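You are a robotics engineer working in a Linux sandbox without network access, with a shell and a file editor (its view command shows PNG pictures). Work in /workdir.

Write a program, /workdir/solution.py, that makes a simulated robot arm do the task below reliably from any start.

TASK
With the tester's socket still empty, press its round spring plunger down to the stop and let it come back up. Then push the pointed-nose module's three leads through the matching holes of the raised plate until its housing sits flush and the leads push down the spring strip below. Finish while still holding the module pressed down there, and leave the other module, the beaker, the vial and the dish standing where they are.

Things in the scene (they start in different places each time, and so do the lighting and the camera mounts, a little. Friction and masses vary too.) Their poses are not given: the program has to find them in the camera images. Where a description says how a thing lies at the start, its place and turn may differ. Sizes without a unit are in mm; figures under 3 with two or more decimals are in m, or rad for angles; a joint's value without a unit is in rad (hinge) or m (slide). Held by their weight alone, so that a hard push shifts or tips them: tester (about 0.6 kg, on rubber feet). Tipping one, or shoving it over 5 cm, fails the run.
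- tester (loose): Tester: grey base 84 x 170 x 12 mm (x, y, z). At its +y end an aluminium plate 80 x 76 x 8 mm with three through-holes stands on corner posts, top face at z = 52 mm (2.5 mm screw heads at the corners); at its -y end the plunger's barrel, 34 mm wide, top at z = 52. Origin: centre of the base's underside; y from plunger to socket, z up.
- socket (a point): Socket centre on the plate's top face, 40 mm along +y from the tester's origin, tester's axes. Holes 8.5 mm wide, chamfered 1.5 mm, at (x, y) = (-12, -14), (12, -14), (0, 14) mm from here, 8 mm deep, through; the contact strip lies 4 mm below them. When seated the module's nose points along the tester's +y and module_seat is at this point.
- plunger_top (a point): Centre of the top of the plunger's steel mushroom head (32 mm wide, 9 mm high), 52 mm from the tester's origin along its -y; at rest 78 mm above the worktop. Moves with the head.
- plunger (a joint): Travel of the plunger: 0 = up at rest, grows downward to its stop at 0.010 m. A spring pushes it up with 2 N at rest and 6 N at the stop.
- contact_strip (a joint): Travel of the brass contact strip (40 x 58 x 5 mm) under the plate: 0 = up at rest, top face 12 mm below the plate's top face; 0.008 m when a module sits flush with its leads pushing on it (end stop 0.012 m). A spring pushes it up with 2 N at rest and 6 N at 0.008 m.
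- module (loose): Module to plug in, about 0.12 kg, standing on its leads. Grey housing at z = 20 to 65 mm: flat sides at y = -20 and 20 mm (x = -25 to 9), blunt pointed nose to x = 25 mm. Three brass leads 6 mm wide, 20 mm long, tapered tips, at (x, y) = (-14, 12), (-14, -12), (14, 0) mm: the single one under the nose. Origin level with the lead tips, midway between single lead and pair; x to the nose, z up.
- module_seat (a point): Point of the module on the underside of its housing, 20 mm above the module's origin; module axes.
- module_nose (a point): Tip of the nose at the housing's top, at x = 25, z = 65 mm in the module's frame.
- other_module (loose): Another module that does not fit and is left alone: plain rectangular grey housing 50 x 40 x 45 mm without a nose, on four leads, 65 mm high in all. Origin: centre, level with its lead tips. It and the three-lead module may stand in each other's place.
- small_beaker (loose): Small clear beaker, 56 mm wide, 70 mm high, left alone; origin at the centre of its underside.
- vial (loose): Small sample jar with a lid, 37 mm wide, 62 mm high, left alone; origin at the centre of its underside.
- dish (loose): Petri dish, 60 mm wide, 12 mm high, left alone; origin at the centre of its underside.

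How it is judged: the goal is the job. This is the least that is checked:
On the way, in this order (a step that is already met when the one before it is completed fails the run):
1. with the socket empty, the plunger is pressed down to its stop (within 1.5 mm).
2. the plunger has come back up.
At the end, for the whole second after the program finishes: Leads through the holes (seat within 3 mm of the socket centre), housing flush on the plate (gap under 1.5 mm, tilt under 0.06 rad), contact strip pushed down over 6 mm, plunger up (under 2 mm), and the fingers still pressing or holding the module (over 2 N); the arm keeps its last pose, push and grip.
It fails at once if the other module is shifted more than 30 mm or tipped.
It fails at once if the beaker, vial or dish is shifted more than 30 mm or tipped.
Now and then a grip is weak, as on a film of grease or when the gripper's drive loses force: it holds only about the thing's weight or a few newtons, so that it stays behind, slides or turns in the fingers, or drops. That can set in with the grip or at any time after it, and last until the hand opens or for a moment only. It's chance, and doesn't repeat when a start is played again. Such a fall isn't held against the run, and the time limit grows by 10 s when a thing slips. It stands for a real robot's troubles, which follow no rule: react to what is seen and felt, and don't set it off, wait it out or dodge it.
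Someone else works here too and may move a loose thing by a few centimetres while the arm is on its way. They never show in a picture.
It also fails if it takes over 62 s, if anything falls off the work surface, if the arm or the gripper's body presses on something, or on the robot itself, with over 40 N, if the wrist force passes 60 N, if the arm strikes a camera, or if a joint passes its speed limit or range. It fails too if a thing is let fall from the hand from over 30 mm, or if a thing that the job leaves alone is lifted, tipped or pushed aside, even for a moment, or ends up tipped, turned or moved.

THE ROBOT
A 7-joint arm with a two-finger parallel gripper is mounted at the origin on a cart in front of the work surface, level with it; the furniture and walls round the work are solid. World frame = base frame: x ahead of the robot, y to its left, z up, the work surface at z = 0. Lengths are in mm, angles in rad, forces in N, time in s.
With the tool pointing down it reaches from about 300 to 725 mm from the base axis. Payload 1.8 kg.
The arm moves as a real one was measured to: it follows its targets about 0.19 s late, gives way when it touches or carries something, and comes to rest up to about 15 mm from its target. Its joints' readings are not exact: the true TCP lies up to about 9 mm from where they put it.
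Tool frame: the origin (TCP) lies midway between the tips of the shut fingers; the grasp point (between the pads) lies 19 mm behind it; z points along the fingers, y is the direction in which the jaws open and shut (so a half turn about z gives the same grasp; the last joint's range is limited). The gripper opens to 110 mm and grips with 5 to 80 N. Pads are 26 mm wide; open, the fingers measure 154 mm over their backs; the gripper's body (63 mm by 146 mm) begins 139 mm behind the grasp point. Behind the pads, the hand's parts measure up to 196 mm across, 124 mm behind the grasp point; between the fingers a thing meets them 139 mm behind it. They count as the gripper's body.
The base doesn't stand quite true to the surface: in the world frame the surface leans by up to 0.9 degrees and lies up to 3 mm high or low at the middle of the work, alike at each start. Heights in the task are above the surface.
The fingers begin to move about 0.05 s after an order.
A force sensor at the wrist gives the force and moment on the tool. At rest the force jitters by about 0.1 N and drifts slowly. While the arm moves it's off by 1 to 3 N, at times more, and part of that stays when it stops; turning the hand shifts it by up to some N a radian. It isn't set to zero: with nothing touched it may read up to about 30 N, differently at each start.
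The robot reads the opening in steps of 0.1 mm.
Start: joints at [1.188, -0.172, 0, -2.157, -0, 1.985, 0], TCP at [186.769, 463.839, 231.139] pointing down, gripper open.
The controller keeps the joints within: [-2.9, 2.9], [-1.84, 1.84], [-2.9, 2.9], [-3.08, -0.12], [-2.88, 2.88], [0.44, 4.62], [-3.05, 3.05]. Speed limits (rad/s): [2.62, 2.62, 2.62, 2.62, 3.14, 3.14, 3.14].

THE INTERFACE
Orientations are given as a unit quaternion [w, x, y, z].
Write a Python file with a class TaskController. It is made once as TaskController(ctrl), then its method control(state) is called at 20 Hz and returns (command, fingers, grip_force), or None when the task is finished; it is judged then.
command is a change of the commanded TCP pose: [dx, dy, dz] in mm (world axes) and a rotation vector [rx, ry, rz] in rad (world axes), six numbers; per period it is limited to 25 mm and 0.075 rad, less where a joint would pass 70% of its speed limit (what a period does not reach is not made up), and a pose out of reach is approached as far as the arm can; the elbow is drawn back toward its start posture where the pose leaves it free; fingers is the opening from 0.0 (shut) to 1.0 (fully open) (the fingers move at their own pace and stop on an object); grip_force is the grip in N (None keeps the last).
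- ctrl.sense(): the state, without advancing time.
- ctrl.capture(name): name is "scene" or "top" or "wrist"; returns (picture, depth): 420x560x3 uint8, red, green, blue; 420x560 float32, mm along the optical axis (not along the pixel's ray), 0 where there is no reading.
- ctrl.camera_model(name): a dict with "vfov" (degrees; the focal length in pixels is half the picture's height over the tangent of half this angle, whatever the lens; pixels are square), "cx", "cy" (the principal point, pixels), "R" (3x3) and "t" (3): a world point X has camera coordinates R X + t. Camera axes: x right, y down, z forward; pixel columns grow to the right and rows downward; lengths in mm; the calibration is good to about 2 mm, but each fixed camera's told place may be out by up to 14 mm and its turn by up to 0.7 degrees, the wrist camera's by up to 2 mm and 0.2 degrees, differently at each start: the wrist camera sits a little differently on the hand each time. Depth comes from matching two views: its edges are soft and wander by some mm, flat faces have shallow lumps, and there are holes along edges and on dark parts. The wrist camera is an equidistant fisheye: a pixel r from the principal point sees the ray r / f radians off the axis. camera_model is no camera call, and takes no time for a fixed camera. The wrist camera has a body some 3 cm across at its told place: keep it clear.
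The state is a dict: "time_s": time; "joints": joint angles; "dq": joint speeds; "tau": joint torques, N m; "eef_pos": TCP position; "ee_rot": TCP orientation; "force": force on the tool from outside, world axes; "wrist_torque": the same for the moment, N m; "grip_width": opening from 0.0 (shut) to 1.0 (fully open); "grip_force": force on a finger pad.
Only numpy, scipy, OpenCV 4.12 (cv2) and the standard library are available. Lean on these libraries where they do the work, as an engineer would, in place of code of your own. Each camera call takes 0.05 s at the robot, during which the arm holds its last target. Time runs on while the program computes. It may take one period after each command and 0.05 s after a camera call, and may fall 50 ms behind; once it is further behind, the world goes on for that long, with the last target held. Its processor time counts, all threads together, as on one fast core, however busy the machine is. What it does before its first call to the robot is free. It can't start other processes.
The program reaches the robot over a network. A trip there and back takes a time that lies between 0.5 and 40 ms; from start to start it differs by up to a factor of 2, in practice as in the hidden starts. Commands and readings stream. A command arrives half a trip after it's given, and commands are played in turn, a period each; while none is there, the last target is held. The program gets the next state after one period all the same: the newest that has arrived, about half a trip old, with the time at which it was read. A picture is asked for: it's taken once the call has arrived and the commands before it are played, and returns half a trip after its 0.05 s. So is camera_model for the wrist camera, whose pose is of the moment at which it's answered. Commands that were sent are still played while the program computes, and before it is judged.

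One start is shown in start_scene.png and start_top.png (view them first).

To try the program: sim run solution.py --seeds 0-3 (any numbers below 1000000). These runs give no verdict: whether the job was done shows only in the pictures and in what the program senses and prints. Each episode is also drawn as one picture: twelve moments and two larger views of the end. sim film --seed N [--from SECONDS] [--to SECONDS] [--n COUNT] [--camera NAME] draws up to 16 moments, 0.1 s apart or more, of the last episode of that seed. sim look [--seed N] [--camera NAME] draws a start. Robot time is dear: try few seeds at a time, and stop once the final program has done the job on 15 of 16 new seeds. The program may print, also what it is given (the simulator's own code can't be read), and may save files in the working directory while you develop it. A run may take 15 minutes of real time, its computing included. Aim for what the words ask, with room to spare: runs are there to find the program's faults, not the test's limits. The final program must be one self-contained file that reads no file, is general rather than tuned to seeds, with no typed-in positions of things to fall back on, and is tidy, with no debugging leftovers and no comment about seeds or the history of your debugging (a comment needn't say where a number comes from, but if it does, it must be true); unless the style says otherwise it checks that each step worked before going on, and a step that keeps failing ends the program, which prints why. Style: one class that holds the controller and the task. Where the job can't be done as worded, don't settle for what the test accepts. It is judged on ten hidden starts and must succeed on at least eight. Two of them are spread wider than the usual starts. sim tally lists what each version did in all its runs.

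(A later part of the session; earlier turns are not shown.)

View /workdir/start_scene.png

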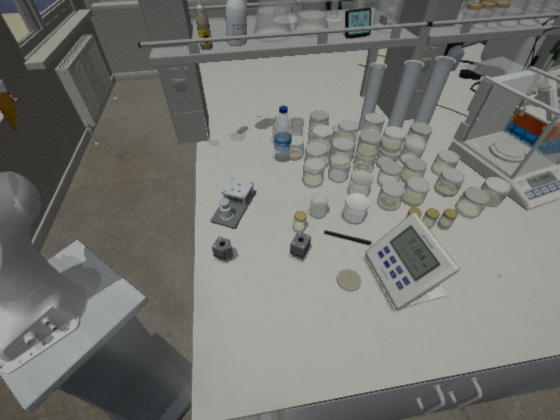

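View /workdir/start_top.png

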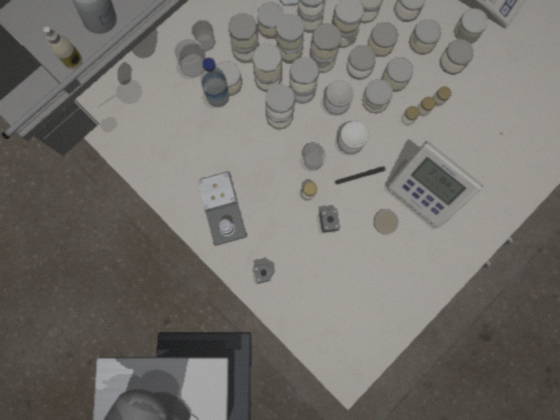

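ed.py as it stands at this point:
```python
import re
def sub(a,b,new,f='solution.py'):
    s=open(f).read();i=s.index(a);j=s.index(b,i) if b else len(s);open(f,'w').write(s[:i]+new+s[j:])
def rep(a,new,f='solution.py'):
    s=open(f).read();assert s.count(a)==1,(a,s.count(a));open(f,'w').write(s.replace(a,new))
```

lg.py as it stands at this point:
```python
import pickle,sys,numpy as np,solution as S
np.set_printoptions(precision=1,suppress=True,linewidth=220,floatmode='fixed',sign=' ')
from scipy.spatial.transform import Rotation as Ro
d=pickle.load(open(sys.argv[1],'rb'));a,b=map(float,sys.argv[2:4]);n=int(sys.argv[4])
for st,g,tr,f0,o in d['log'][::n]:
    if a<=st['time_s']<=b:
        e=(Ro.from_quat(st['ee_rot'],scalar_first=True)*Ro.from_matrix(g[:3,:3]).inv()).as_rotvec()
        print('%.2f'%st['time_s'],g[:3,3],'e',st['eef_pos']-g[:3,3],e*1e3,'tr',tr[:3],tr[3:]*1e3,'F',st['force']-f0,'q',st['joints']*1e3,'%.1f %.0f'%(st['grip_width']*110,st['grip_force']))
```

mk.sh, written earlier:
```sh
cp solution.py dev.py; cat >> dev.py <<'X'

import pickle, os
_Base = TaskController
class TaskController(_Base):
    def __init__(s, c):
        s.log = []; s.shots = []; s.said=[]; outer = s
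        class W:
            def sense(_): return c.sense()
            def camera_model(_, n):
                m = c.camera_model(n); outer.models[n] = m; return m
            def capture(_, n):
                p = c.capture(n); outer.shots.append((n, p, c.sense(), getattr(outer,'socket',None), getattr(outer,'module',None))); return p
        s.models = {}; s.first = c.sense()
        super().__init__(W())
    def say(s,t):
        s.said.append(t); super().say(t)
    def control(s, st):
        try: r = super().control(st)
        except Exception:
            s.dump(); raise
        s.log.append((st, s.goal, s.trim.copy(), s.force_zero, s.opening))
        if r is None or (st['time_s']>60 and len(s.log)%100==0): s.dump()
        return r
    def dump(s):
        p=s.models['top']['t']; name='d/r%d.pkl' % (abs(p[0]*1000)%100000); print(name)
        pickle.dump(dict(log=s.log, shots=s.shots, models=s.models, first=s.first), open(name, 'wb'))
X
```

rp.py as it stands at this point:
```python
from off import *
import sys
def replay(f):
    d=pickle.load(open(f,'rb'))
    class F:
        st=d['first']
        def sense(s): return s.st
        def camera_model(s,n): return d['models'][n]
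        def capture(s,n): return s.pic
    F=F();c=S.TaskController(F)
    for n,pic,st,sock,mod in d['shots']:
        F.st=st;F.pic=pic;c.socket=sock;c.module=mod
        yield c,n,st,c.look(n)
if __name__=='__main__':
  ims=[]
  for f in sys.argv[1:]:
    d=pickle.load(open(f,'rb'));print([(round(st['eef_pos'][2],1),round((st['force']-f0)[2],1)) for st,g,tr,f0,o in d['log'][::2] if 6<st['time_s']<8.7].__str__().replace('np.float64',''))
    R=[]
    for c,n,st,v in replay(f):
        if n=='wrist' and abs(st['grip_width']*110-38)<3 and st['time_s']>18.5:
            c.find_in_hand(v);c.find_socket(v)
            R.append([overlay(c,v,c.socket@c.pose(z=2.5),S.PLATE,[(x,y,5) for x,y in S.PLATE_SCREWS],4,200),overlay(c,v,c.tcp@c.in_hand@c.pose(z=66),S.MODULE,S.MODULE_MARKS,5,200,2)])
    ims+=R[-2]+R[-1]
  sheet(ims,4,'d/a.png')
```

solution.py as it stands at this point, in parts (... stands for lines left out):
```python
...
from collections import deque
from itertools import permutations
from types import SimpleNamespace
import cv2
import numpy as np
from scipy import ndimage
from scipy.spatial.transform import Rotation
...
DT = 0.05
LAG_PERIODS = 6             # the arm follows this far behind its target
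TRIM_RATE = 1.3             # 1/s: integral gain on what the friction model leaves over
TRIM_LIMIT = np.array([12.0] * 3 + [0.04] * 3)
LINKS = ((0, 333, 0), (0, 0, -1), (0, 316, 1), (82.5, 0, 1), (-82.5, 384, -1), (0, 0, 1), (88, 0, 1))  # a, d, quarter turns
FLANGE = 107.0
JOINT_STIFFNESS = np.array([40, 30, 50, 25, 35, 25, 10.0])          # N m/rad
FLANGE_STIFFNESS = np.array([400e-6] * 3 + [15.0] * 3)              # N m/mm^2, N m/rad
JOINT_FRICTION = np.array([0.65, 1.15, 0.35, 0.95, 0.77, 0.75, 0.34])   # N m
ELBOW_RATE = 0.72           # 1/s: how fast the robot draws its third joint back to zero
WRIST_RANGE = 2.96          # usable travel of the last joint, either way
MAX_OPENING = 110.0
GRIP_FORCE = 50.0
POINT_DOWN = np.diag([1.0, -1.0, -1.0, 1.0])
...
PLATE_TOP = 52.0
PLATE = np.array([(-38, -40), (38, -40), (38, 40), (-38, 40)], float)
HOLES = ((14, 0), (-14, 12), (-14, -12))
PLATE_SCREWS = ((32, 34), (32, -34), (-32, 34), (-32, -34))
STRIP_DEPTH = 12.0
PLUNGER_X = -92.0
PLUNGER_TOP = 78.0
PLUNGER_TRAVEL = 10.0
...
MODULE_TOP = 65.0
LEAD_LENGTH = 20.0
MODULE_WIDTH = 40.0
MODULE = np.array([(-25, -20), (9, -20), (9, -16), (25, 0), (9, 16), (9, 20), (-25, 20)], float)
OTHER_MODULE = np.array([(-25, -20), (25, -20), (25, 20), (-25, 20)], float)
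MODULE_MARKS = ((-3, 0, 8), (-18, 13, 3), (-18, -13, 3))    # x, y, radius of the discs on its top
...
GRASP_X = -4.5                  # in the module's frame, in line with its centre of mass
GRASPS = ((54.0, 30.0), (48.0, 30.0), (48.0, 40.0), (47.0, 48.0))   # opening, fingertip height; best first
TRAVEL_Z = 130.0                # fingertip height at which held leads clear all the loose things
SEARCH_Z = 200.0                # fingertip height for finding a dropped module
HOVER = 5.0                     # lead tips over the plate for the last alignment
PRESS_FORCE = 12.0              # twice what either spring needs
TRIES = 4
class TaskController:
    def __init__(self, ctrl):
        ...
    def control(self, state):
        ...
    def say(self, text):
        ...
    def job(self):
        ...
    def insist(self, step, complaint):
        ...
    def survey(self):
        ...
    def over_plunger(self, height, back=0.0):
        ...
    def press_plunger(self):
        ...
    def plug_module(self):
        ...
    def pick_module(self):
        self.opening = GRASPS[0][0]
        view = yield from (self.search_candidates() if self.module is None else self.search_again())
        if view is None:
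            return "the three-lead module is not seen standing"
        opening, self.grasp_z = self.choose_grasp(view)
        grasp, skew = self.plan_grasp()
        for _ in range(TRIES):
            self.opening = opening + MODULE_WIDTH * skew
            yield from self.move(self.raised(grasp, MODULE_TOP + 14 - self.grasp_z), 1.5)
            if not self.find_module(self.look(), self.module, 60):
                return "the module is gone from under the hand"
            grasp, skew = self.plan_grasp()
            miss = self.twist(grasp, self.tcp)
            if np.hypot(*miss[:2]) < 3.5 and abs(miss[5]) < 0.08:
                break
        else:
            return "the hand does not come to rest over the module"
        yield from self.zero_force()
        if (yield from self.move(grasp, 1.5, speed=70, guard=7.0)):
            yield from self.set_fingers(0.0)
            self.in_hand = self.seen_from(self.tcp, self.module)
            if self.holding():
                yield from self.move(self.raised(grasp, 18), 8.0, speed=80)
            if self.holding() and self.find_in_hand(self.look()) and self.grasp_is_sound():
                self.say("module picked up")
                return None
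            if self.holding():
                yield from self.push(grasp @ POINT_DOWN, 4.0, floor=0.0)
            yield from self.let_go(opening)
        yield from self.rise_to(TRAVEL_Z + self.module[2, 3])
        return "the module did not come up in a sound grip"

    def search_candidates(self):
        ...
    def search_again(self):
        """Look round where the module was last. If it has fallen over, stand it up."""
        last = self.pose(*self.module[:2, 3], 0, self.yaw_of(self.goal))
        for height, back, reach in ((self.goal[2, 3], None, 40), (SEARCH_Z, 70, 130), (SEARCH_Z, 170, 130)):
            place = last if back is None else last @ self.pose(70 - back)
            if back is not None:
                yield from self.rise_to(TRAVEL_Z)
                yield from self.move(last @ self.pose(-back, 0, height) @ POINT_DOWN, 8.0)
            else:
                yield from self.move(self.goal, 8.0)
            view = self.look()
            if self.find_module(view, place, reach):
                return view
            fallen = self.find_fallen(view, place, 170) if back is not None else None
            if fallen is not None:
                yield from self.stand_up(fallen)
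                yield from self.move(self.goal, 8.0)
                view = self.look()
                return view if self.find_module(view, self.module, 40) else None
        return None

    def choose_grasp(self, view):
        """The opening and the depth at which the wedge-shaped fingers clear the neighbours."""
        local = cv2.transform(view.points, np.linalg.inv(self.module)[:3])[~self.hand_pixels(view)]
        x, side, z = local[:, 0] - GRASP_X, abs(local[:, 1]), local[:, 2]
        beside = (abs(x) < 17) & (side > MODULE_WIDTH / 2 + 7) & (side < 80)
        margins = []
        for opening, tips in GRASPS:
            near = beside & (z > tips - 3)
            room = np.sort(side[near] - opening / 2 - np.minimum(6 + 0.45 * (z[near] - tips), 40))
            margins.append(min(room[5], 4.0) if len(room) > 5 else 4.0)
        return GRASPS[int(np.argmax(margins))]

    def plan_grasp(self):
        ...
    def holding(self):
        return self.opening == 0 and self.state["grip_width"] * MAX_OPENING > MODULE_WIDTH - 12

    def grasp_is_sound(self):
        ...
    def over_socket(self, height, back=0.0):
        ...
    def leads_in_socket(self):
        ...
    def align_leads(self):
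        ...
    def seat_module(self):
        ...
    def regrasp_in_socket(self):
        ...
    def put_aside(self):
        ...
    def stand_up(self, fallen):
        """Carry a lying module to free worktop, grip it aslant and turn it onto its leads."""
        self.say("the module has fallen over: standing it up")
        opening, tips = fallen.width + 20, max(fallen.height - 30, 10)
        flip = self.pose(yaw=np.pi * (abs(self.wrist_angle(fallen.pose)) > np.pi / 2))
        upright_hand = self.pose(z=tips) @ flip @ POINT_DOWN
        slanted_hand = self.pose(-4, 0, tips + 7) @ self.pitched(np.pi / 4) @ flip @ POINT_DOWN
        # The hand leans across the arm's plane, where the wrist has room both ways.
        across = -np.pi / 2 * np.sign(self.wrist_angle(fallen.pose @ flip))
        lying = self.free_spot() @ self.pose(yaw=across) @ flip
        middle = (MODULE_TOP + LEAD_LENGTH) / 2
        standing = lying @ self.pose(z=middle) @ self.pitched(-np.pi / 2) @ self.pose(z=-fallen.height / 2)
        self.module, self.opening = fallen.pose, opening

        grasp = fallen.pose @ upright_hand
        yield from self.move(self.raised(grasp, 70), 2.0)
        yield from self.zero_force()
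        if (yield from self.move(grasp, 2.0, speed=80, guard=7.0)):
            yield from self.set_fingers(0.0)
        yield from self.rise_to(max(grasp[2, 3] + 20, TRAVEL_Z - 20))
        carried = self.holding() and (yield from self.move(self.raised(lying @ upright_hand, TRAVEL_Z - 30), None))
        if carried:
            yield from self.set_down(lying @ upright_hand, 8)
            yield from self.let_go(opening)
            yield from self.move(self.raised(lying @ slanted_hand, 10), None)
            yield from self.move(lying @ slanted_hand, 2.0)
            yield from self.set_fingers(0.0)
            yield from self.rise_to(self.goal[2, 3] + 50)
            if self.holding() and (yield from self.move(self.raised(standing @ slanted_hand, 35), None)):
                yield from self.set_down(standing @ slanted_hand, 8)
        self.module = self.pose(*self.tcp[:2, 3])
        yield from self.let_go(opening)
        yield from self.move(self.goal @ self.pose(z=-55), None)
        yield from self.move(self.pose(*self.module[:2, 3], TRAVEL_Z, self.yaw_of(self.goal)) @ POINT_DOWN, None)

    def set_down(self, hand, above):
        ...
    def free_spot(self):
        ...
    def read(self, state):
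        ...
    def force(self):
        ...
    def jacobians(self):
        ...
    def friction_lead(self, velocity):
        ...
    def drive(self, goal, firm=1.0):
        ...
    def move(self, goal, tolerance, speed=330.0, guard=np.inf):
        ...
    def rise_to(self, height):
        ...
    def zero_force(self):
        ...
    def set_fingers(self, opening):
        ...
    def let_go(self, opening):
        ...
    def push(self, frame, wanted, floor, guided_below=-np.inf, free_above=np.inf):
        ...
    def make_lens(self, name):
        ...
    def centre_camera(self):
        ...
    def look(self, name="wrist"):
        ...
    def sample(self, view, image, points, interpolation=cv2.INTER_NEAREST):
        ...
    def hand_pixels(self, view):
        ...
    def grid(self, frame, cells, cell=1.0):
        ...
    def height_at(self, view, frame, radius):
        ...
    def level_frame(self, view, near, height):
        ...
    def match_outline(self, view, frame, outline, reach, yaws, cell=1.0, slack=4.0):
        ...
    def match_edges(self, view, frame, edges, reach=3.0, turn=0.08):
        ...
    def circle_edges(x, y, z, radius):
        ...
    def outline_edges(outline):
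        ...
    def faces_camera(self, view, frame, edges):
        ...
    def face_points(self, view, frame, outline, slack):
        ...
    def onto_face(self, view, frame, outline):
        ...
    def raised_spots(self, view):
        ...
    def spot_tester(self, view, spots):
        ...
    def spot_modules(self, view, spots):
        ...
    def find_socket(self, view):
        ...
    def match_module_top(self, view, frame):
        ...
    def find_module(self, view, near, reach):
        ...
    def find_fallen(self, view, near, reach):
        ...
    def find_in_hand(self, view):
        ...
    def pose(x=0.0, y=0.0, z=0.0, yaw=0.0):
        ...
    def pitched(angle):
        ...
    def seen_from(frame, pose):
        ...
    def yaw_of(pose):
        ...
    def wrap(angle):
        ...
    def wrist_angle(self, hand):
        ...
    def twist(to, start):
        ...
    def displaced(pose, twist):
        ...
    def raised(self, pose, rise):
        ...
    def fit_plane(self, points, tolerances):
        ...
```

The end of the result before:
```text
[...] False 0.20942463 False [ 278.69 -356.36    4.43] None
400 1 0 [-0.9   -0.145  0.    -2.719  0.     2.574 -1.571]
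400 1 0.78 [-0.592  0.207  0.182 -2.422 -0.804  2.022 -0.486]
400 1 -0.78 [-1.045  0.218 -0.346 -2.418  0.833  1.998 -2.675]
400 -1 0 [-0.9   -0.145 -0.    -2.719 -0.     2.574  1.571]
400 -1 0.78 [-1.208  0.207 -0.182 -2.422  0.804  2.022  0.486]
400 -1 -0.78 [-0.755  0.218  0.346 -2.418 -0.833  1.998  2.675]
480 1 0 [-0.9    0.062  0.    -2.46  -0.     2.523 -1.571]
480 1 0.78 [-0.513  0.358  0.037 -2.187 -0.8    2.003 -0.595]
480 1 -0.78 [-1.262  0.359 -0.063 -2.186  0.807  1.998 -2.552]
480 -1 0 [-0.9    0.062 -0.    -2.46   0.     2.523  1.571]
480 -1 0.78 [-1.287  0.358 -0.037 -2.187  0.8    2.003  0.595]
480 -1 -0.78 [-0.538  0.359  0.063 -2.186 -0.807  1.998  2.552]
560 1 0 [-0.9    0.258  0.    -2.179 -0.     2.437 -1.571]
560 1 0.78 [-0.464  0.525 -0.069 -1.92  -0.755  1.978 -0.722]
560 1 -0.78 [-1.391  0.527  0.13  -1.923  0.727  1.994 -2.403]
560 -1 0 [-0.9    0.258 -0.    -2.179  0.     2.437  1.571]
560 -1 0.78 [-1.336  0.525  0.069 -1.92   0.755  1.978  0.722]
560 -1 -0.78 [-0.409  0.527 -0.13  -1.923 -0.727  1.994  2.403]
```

```bash
cd /workdir; cat > e5.py <<'E'
from ed import *
sub("        last = self.pose(*self.module","    def choose_grasp",'''        last = self.pose(*self.module[:2, 3], 0, self.yaw_of(self.goal))
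        yield from self.move(self.raised(self.goal, max(TRAVEL_Z - self.goal[2, 3], 0)), 8.0)
        view = self.look()
        if self.find_module(view, last, 40):
            return view
        for place in (last, last @ self.pose(-100)):
            yield from self.move(place @ self.pose(-70, 0, SEARCH_Z) @ POINT_DOWN, 8.0)
            view = self.look()
            if self.find_module(view, place, 130):
                return view
            fallen = self.find_fallen(view, place, 170)
            if fallen is not None:
                yield from self.stand_up(fallen)
                view = self.look()
                return view if self.find_module(view, self.module, 40) else None
        return None

''')
rep("TRAVEL_Z, self.yaw_of(self.goal)) @ POINT_DOWN, None)","TRAVEL_Z, self.yaw_of(self.goal)) @ POINT_DOWN, 8.0)")
sub("        local = cv2.transform(view.points, np.linalg.inv(self.module)","        margins = []",'''        x, y, z = cv2.transform(view.points, np.linalg.inv(self.module)[:3]).transpose(2, 0, 1)
        side = abs(y)
        itself = (abs(x) < 26) & (side < MODULE_WIDTH / 2 + 1) & (z > LEAD_LENGTH)
        others = ~(self.hand_pixels(view) | ndimage.binary_dilation(itself, iterations=7))
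        beside = others & (abs(x - GRASP_X) < 17) & (side < 80)
''')
rep("self.state[\"grip_width\"] * MAX_OPENING > MODULE_WIDTH - 12","28 < self.state[\"grip_width\"] * MAX_OPENING < 62")
E
python3 e5.py; python3 off.py | grep "(4\|(5"
cat > mkdrop.sh <<'E'
sh mk.sh; cp dev.py drop.py; cat >> drop.py <<X

_Dev = TaskController
class TaskController(_Dev):
    t0 = None
    def control(s, st):
        r = super().control(st)
        if r is not None and s.t0 is None and s.holding() and s.in_hand is not None and 'module picked up' in s.said and ($1): s.t0 = st['time_s']; print('TEST: opening', s.t0)
        if r is not None and s.t0 is not None and st['time_s'] < s.t0 + ${2:-0.25}: return r[0], 0.41, r[2]
        return r
X
E
sh mkdrop.sh "np.hypot(*s.leads_in_socket()[:2,3])<230 and st['eef_pos'][2]>115"; sim run drop.py --seeds 0,5
```

```text
True 0.07919824999999969 (54.0, 30.0) [ 321.81 -455.78    6.86] None
True 0.08208956999999995 (54.0, 30.0) [ 361.81 -370.8     5.52] None
True 0.08485664999999987 (54.0, 30.0) [ 336.83 -405.77    6.36] None
True 0.09885477999999992 (54.0, 30.0) [ 321.81 -455.75    6.47] None
True 0.38288528999999993 (54.0, 30.0) [ 293.71 -456.36    3.62] None
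True 0.0958191390000005 (54.0, 30.0) [ 278.7  -391.38    2.76] None
seed 0: ran (59.28 s, 1.35 s of it while the program computed)
  peaks (forces smoothed over 0.04 s; joint_speed as a share of its limit): {'wrist_N': 11.85, 'joint_speed': 0.56}
  printed:
     10.4 s  plunger pressed 11.8 mm with 11.2 N, and back up at 77.6 mm
     18.3 s  module picked up
    TEST: opening 19.8833
     20.3 s  the module fell out of the fingers
     22.9 s  the module has fallen over: standing it up
     49.9 s  module picked up
     57.9 s  gap -0.2 mm, 0.6 mm off centre, tilt 0.002 rad, push 12.1 N, grip 50 N
     57.9 s  done: the module is seated and held down
    d/r75785.pkl
seed 5: ran (72.5 s, 1.93 s of it while the program computed)
  peaks (forces smoothed over 0.04 s; joint_speed as a share of its limit): {'wrist_N': 12.76, 'joint_speed': 0.63}
  printed:
      9.2 s  plunger pressed 11.7 mm with 12.0 N, and back up at 78.4 mm
     15.0 s  module picked up
    TEST: opening 16.3333
     16.8 s  the module fell out of the fingers
     19.4 s  the module has fallen over: standing it up
     35.9 s  the three-lead module is not seen standing
     38.1 s  the module has fallen over: standing it up
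     62.5 s  module picked up
    d/r80663.pkl
    d/r80663.pkl
     71.1 s  gap 0.3 mm, 1.2 mm off centre, tilt 0.006 rad, push 12.3 N, grip 49 N
     71.1 s  done: the module is seated and held down
    d/r80663.pkl
seed 0 drawn, picture: /workdir/pics/film_27_0.png
seed 5 drawn, picture: /workdir/pics/film_27_5.png
2 run
```

```bash
cd /workdir; sim film --seed 5 --from 20 --to 36 --n 16; python3 lg.py d/r80663.pkl 19 36 6 | sed 's/tr .* F/F/; s/q \[.*\]//'; cat > rp3.py <<'E'
from rp import *
ims=[]
for f in sys.argv[3:]:
    for c,n,st,v in replay(f):
        if n=='wrist' and float(sys.argv[1])<st['time_s']<float(sys.argv[2]):
            im=v.colour[:340,90:490].copy();cv2.putText(im,'%.1f'%st['time_s'],(5,20),0,.6,(255,0,0));ims.append(im);print(st['time_s'],c.find_fallen(v,c.tcp,200))
sheet(ims,4,'d/a.png')
E
sed -i "s/    for n,pic,st,sock,mod in d\['shots'\]:/    for n,pic,st,sock,mod in d['shots']:\n        if n=='wrist' and st['time_s']<.3 and st['grip_width']>.99: F.pic=pic;c.centre_camera();continue/" rp.py; python3 rp3.py 16 60 d/r80663.pkl
```

View /workdir/d/a.png

View /workdir/pics/part_0_5.png

```text
picture: /workdir/pics/part_1_5.png
19.26 [ 545.0 -222.6  200.0] e [-1.3  1.6  1.0] [-1.3 -0.4 -2.3] F [-0.2  0.1  0.1]  54.0 0
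19.96 [ 561.0 -239.0  178.5] e [-16.3  16.4  20.8] [  2.6   3.6  45.5] F [-0.6  0.6  0.4]  72.9 0
20.26 [ 601.4 -280.4  124.2] e [-42.1  37.8  55.7] [  3.3  -3.0 104.6] F [-1.0  0.6  1.4]  76.1 0
20.56 [ 629.2 -308.8   86.8] e [-33.1  27.0  36.8] [ 2.7 -0.5 73.7] F [-0.2  0.1  0.9]  76.1 0
20.86 [ 630.0 -309.6   85.8] e [-6.7  3.5 -3.7] [  0.6   8.1  15.9] F [ 0.5 -0.1 -0.6]  76.1 0
21.16 [ 630.0 -309.6   85.8] e [ 0.1 -0.2 -2.0] [-0.0  1.5 -0.8] F [ 0.1  0.1  0.3]  76.1 0
21.46 [ 630.0 -309.6   85.8] e [-0.3 -0.7  2.3] [-1.1 -0.9 -2.1] F [ 0.0  0.4  0.5]  76.1 0
21.76 [ 630.0 -309.6   79.0] e [-0.9 -0.4  8.0] [-0.3  0.8 -2.2] F [ 0.2 -0.1  0.1]  76.1 0
22.06 [ 630.0 -309.6   58.8] e [-1.3 -0.1 20.1] [-0.9 -0.3 -2.1] F [ 0.0 -0.2  0.3]  76.1 0
22.36 [ 630.0 -309.6   35.1] e [-1.7 -0.0 21.7] [-0.8  0.0 -1.7] F [-0.1  0.3  0.4]  76.1 0
22.66 [ 630.0 -309.6   18.3] e [-0.6 -0.6 15.2] [-0.9  0.1 -1.4] F [ 0.2  0.0  0.1]  76.1 0
22.96 [ 630.0 -309.6   15.8] e [-0.8 -0.5  1.6] [-0.5  1.2 -1.2] F [ 0.4  0.0 -0.8]  76.1 0
23.26 [ 630.0 -309.6   15.8] e [-1.3 -0.2  1.0] [-0.1  2.0 -1.2] F [-0.2 -0.1 -0.0]  76.1 0
23.56 [ 630.0 -309.6   15.8] e [-0.2 -0.4  1.6] [-0.6 -0.3 -1.1] F [-0.4 -0.1  0.3]  43.3 50
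23.86 [ 630.0 -309.6   52.9] e [ -0.4  -0.3 -35.0] [-0.1  0.8 -1.1] F [-0.2  0.0 -2.2]  43.3 50
24.16 [ 630.0 -309.6  104.8] e [ -0.3  -0.3 -53.0] [ 3.4  7.8 -1.6] F [-0.0 -0.9 -2.7]  43.3 50
24.46 [ 613.1 -311.5  110.2] e [18.6  0.7 -1.1] [ -4.2 -10.1 -49.5] F [ 0.3  0.2  0.0]  43.3 50
24.76 [ 540.4 -319.5  111.1] e [72.2  6.1 -2.7] [  -0.6   -5.1 -183.8] F [ 1.4  0.9 -2.3]  43.3 50
25.06 [ 441.8 -330.4  112.4] e [99.9 -1.4 -8.3] [   3.5    1.2 -257.6] F [ 0.4  0.6 -2.4]  43.3 50
25.36 [ 351.8 -340.4  113.6] e [86.1 -4.6 -4.5] [   6.9    8.5 -240.3] F [ 0.2  0.5 -1.1]  43.3 50
25.66 [ 305.1 -345.6  114.1] e [38.1 -4.7 -3.4] [  12.9   10.1 -135.4] F [-0.3  0.5 -1.6]  43.3 50
25.96 [ 304.0 -345.7   96.8] e [-2.0  0.5 15.2] [ 10.6   5.6 -36.6] F [-1.7  0.9 -0.8]  43.3 50
26.26 [ 304.0 -345.7   53.1] e [-0.7  1.0 39.3] [ 1.6 -2.2 -5.4] F [-1.0  0.6 -0.5]  43.3 50
26.56 [ 304.0 -345.7   23.0] e [-1.5  2.4 24.2] [ 2.9 -1.9 -1.8] F [-0.5  0.6 -2.2]  43.3 50
26.86 [ 304.0 -345.7   22.2] e [-5.3  4.2 -2.7] [13.3 14.8 -1.2] F [-0.8  0.6 -2.9]  43.3 50
27.16 [ 304.0 -345.7   22.2] e [-0.9  0.9 -0.9] [ 4.4  1.5 -1.8] F [-0.8  0.1 -1.3]  43.3 50
27.46 [ 304.0 -345.7   19.2] e [-0.5  0.5  2.1] [ 2.4 -0.7 -1.8] F [-0.0 -0.2  0.0]  43.3 50
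27.76 [ 304.0 -345.7   13.2] e [ 0.3 -0.3  4.9] [ 0.2 -1.8 -1.5] F [ 0.1 -0.2  0.2]  43.3 50
28.06 [ 304.3 -346.1   14.1] e [ 0.2 -0.3  0.4] [-0.6 -0.8 -0.3] F [-1.0  0.8  5.2]  43.3 50
28.36 [ 304.4 -346.2   14.5] e [ 0.3 -0.2  0.3] [-0.6 -1.0  0.0] F [-0.2  0.2  1.9]  43.3 50
28.66 [ 304.4 -346.2   14.5] e [ 0.4 -0.1  0.2] [-0.4 -1.2  0.0] F [-0.3  0.2  0.9]  69.5 0
28.96 [ 304.4 -346.2   14.5] e [ 0.5  0.0  0.2] [-0.2 -1.3  0.3] F [-0.2  0.1  1.2]  76.1 0
29.26 [ 303.9 -346.5   16.7] e [ 1.5  0.6 -1.9] [ 65.9 -76.3   3.4] F [-0.5 -0.4  1.4]  76.1 0
29.56 [ 302.9 -347.1   21.9] e [-0.4  2.4 -3.7] [ 151.2 -159.9    8.5] F [ 0.0 -0.4  1.4]  76.1 0
29.86 [ 301.7 -347.8   27.4] e [-2.7  7.0 -2.4] [ 169.2 -164.8    5.2] F [ 0.6  0.3  1.0]  76.1 0
30.16 [ 301.0 -348.2   30.9] e [-3.7  6.8  1.0] [ 104.9 -100.9    0.4] F [ 1.4  0.8  0.3]  76.1 0
30.46 [ 300.9 -348.3   23.8] e [ 3.5  5.5  4.6] [ 17.1 -19.9   3.8] F [ 2.0  1.9 -0.3]  76.1 0
30.76 [ 300.9 -348.3   21.2] e [ 1.4 -0.6  0.3] [ 3.2 -5.7 -1.6] F [ 1.2  0.7 -0.6]  76.1 0
31.06 [ 300.9 -348.3   21.2] e [-0.2 -0.4  0.8] [-2.4  0.1  1.1] F [ 1.0  0.9  0.2]  74.5 0
31.36 [ 300.9 -348.3   22.3] e [ 1.1 -1.9  0.2] [-8.7  3.1  3.7] F [ 1.2  1.1 -0.5]  43.0 50
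31.66 [ 300.9 -348.3   56.1] e [ -0.7  -0.5 -32.4] [-1.9  3.4 -2.5] F [ 1.0  0.7 -2.6]  43.0 50
31.96 [ 301.0 -348.2   71.2] e [ -0.0  -1.9 -16.4] [-5.1  9.0 -5.7] F [ 2.0  0.6 -1.1]  43.0 50
32.26 [ 301.3 -348.0   71.5] e [ 2.3 -0.9  0.0] [-55.7  57.3  -0.9] F [ 1.3  1.1 -1.0]  43.0 50
32.56 [ 301.8 -347.4   72.2] e [ 1.9 -0.3 -7.4] [-101.9  126.1   -4.6] F [ 1.1  1.3 -1.2]  43.0 50
32.86 [ 304.4 -350.1   66.1] e [-0.7 -2.6  3.9] [ 60.0 -71.7  -0.7] F [ 1.1 -1.0  0.6]  0.6 0
33.16 [ 304.4 -350.1   66.1] e [-4.8  7.5  5.6] [ 22.3 -26.7   7.4] F [ 1.5  2.5  0.2]  0.4 0
33.46 [ 304.4 -350.1   66.1] e [ 0.4  3.6 -0.3] [-2.2  5.9  1.4] F [ 0.9  0.2  0.4]  73.2 0
33.76 [ 304.9 -349.7   67.2] e [ 0.8  1.5 -1.3] [-4.3  8.5  0.1] F [ 0.8  0.6  0.5]  76.1 0
34.06 [ 320.3 -335.8   98.1] e [-14.1 -12.4 -28.5] [-5.9  8.4 -1.3] F [ 0.4  0.3  0.3]  76.1 0
34.36 [ 326.4 -330.3  112.4] e [ -5.4  -6.2 -10.2] [-22.2  22.5  -2.5] F [ 0.5  0.7  0.9]  76.1 0
34.66 [ 318.4 -337.5  118.8] e [10.5  8.5 -5.0] [-129.7  138.3    4.6] F [ 1.5  1.8  0.4]  76.1 0
34.96 [ 308.3 -346.6  126.9] e [ 11.5   5.6 -11.6] [-149.0  187.6   -0.3] F [ 1.2  0.9  0.9]  76.1 0
35.26 [ 304.4 -350.1  130.0] e [-2.5 -3.5 -0.8] [-53.3  74.6  -4.9] F [-0.4 -1.4  2.2]  76.1 0
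35.56 [ 304.4 -350.1  130.0] e [-6.7 -4.7  2.8] [-16.8  13.4 -16.6] F [-0.4 -0.9  1.7]  76.1 0
35.86 [ 304.4 -350.1  130.0] e [ 0.6  1.1 -0.3] [-2.5  4.1  3.9] F [ 0.1  0.0  1.0]  76.1 0
17.8167 namespace(pose=array([[   0.98,    0.22,   -0.01,  627.38],
       [  -0.22,    0.98,    0.01, -308.26],
       [   0.01,   -0.01,    1.  ,    5.37],
       [   0.  ,    0.  ,    0.  ,    1.  ]]), width=57.735511779785156, height=np.float32(40.535564))
19.4417 namespace(pose=array([[   0.98,    0.2 ,   -0.01,  630.04],
       [  -0.2 ,    0.98,    0.01, -309.75],
       [   0.01,   -0.01,    1.  ,    5.15],
       [   0.  ,    0.  ,    0.  ,    1.  ]]), width=56.1072998046875, height=np.float32(40.611744))
19.7583 namespace(pose=array([[   0.98,    0.2 ,   -0.01,  630.18],
       [  -0.2 ,    0.98,    0.01, -309.22],
       [   0.01,   -0.01,    1.  ,    5.45],
       [   0.  ,    0.  ,    0.  ,    1.  ]]), width=56.394290924072266, height=np.float32(40.612495))
35.9417 namespace(pose=array([[   0.89,   -0.45,    0.  ,  292.46],
       [   0.45,    0.89,    0.01, -358.71],
       [  -0.01,   -0.01,    1.  ,    1.5 ],
       [   0.  ,    0.  ,    0.  ,    1.  ]]), width=52.663429260253906, height=np.float32(40.60584))
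36.75 namespace(pose=array([[   0.89,   -0.45,    0.  ,  291.18],
       [   0.45,    0.89,    0.01, -358.77],
       [  -0.01,   -0.01,    1.  ,    1.59],
       [   0.  ,    0.  ,    0.  ,    1.  ]]), width=53.74988555908203, height=np.float32(40.6456))
38.075 namespace(pose=array([[   0.89,   -0.45,    0.01,  288.95],
       [   0.45,    0.89,    0.01, -356.68],
       [  -0.01,   -0.  ,    1.  ,   -0.4 ],
       [   0.  ,    0.  ,    0.  ,    1.  ]]), width=51.765586853027344, height=np.float32(40.543068))
38.4167 namespace(pose=array([[   0.88,   -0.47,    0.01,  289.41],
       [   0.47,    0.88,    0.01, -359.07],
       [  -0.01,   -0.01,    1.  ,    0.06],
       [   0.  ,    0.  ,    0.  ,    1.  ]]), width=52.366859436035156, height=np.float32(40.637253))
57.25 None
59.2167 None
59.8583 None
```

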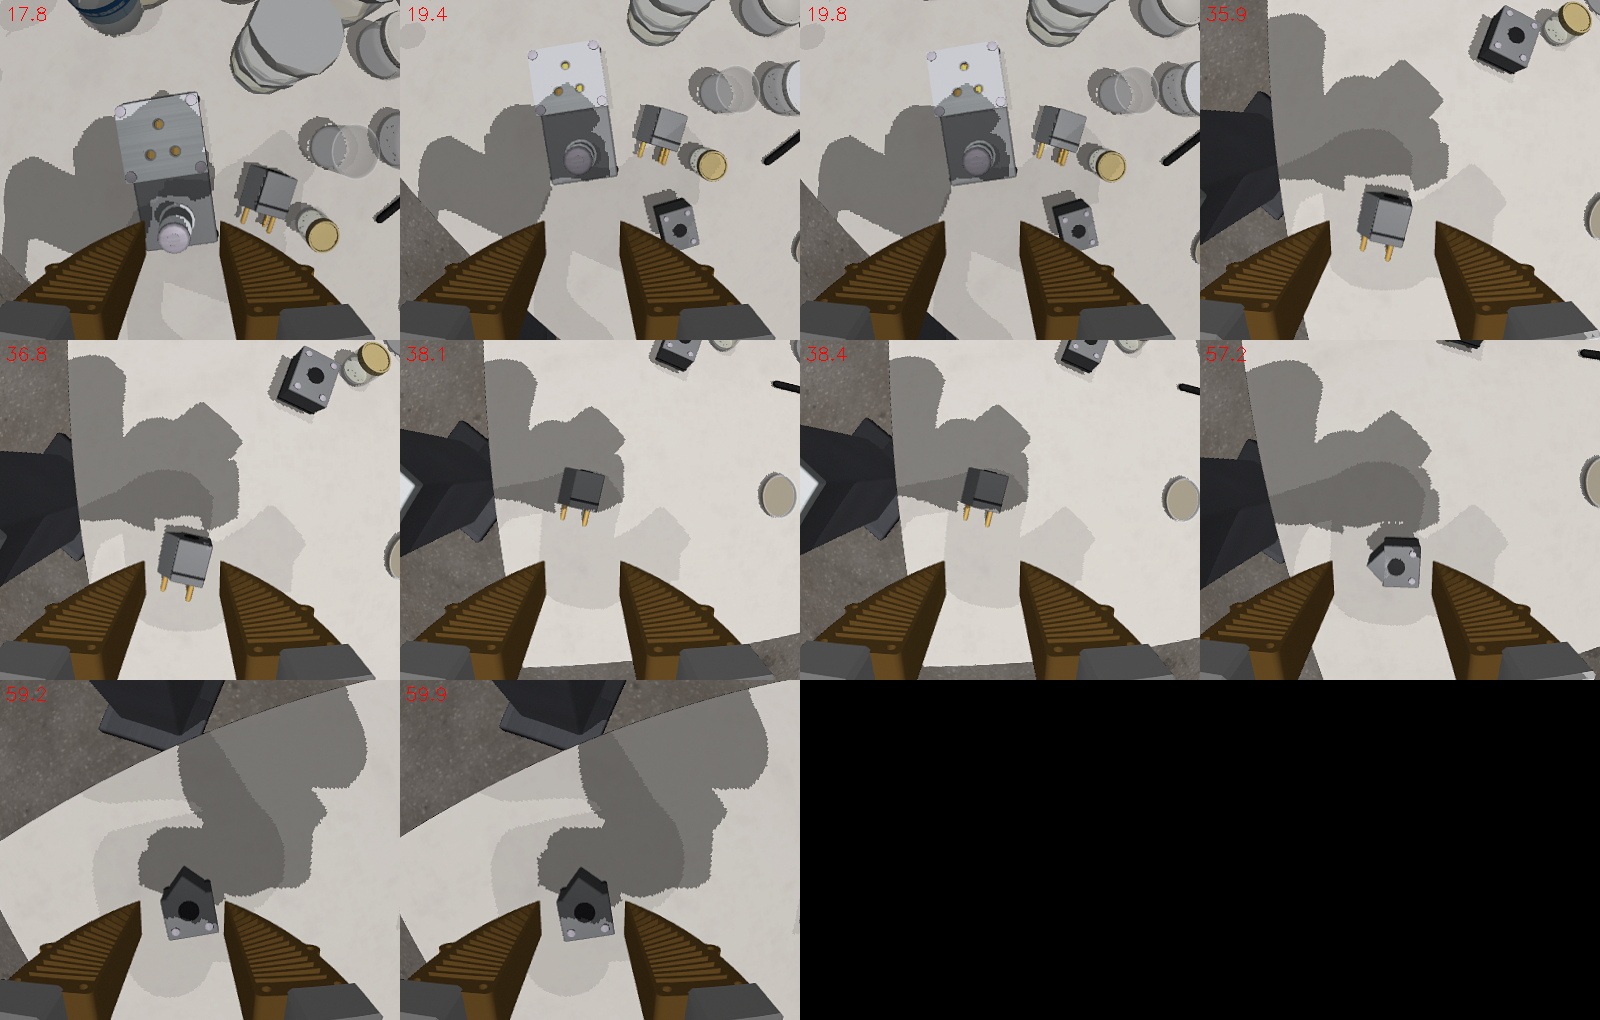

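```text
The path /workdir/pics/part_0_5.png does not exist. Please provide a valid path.
```

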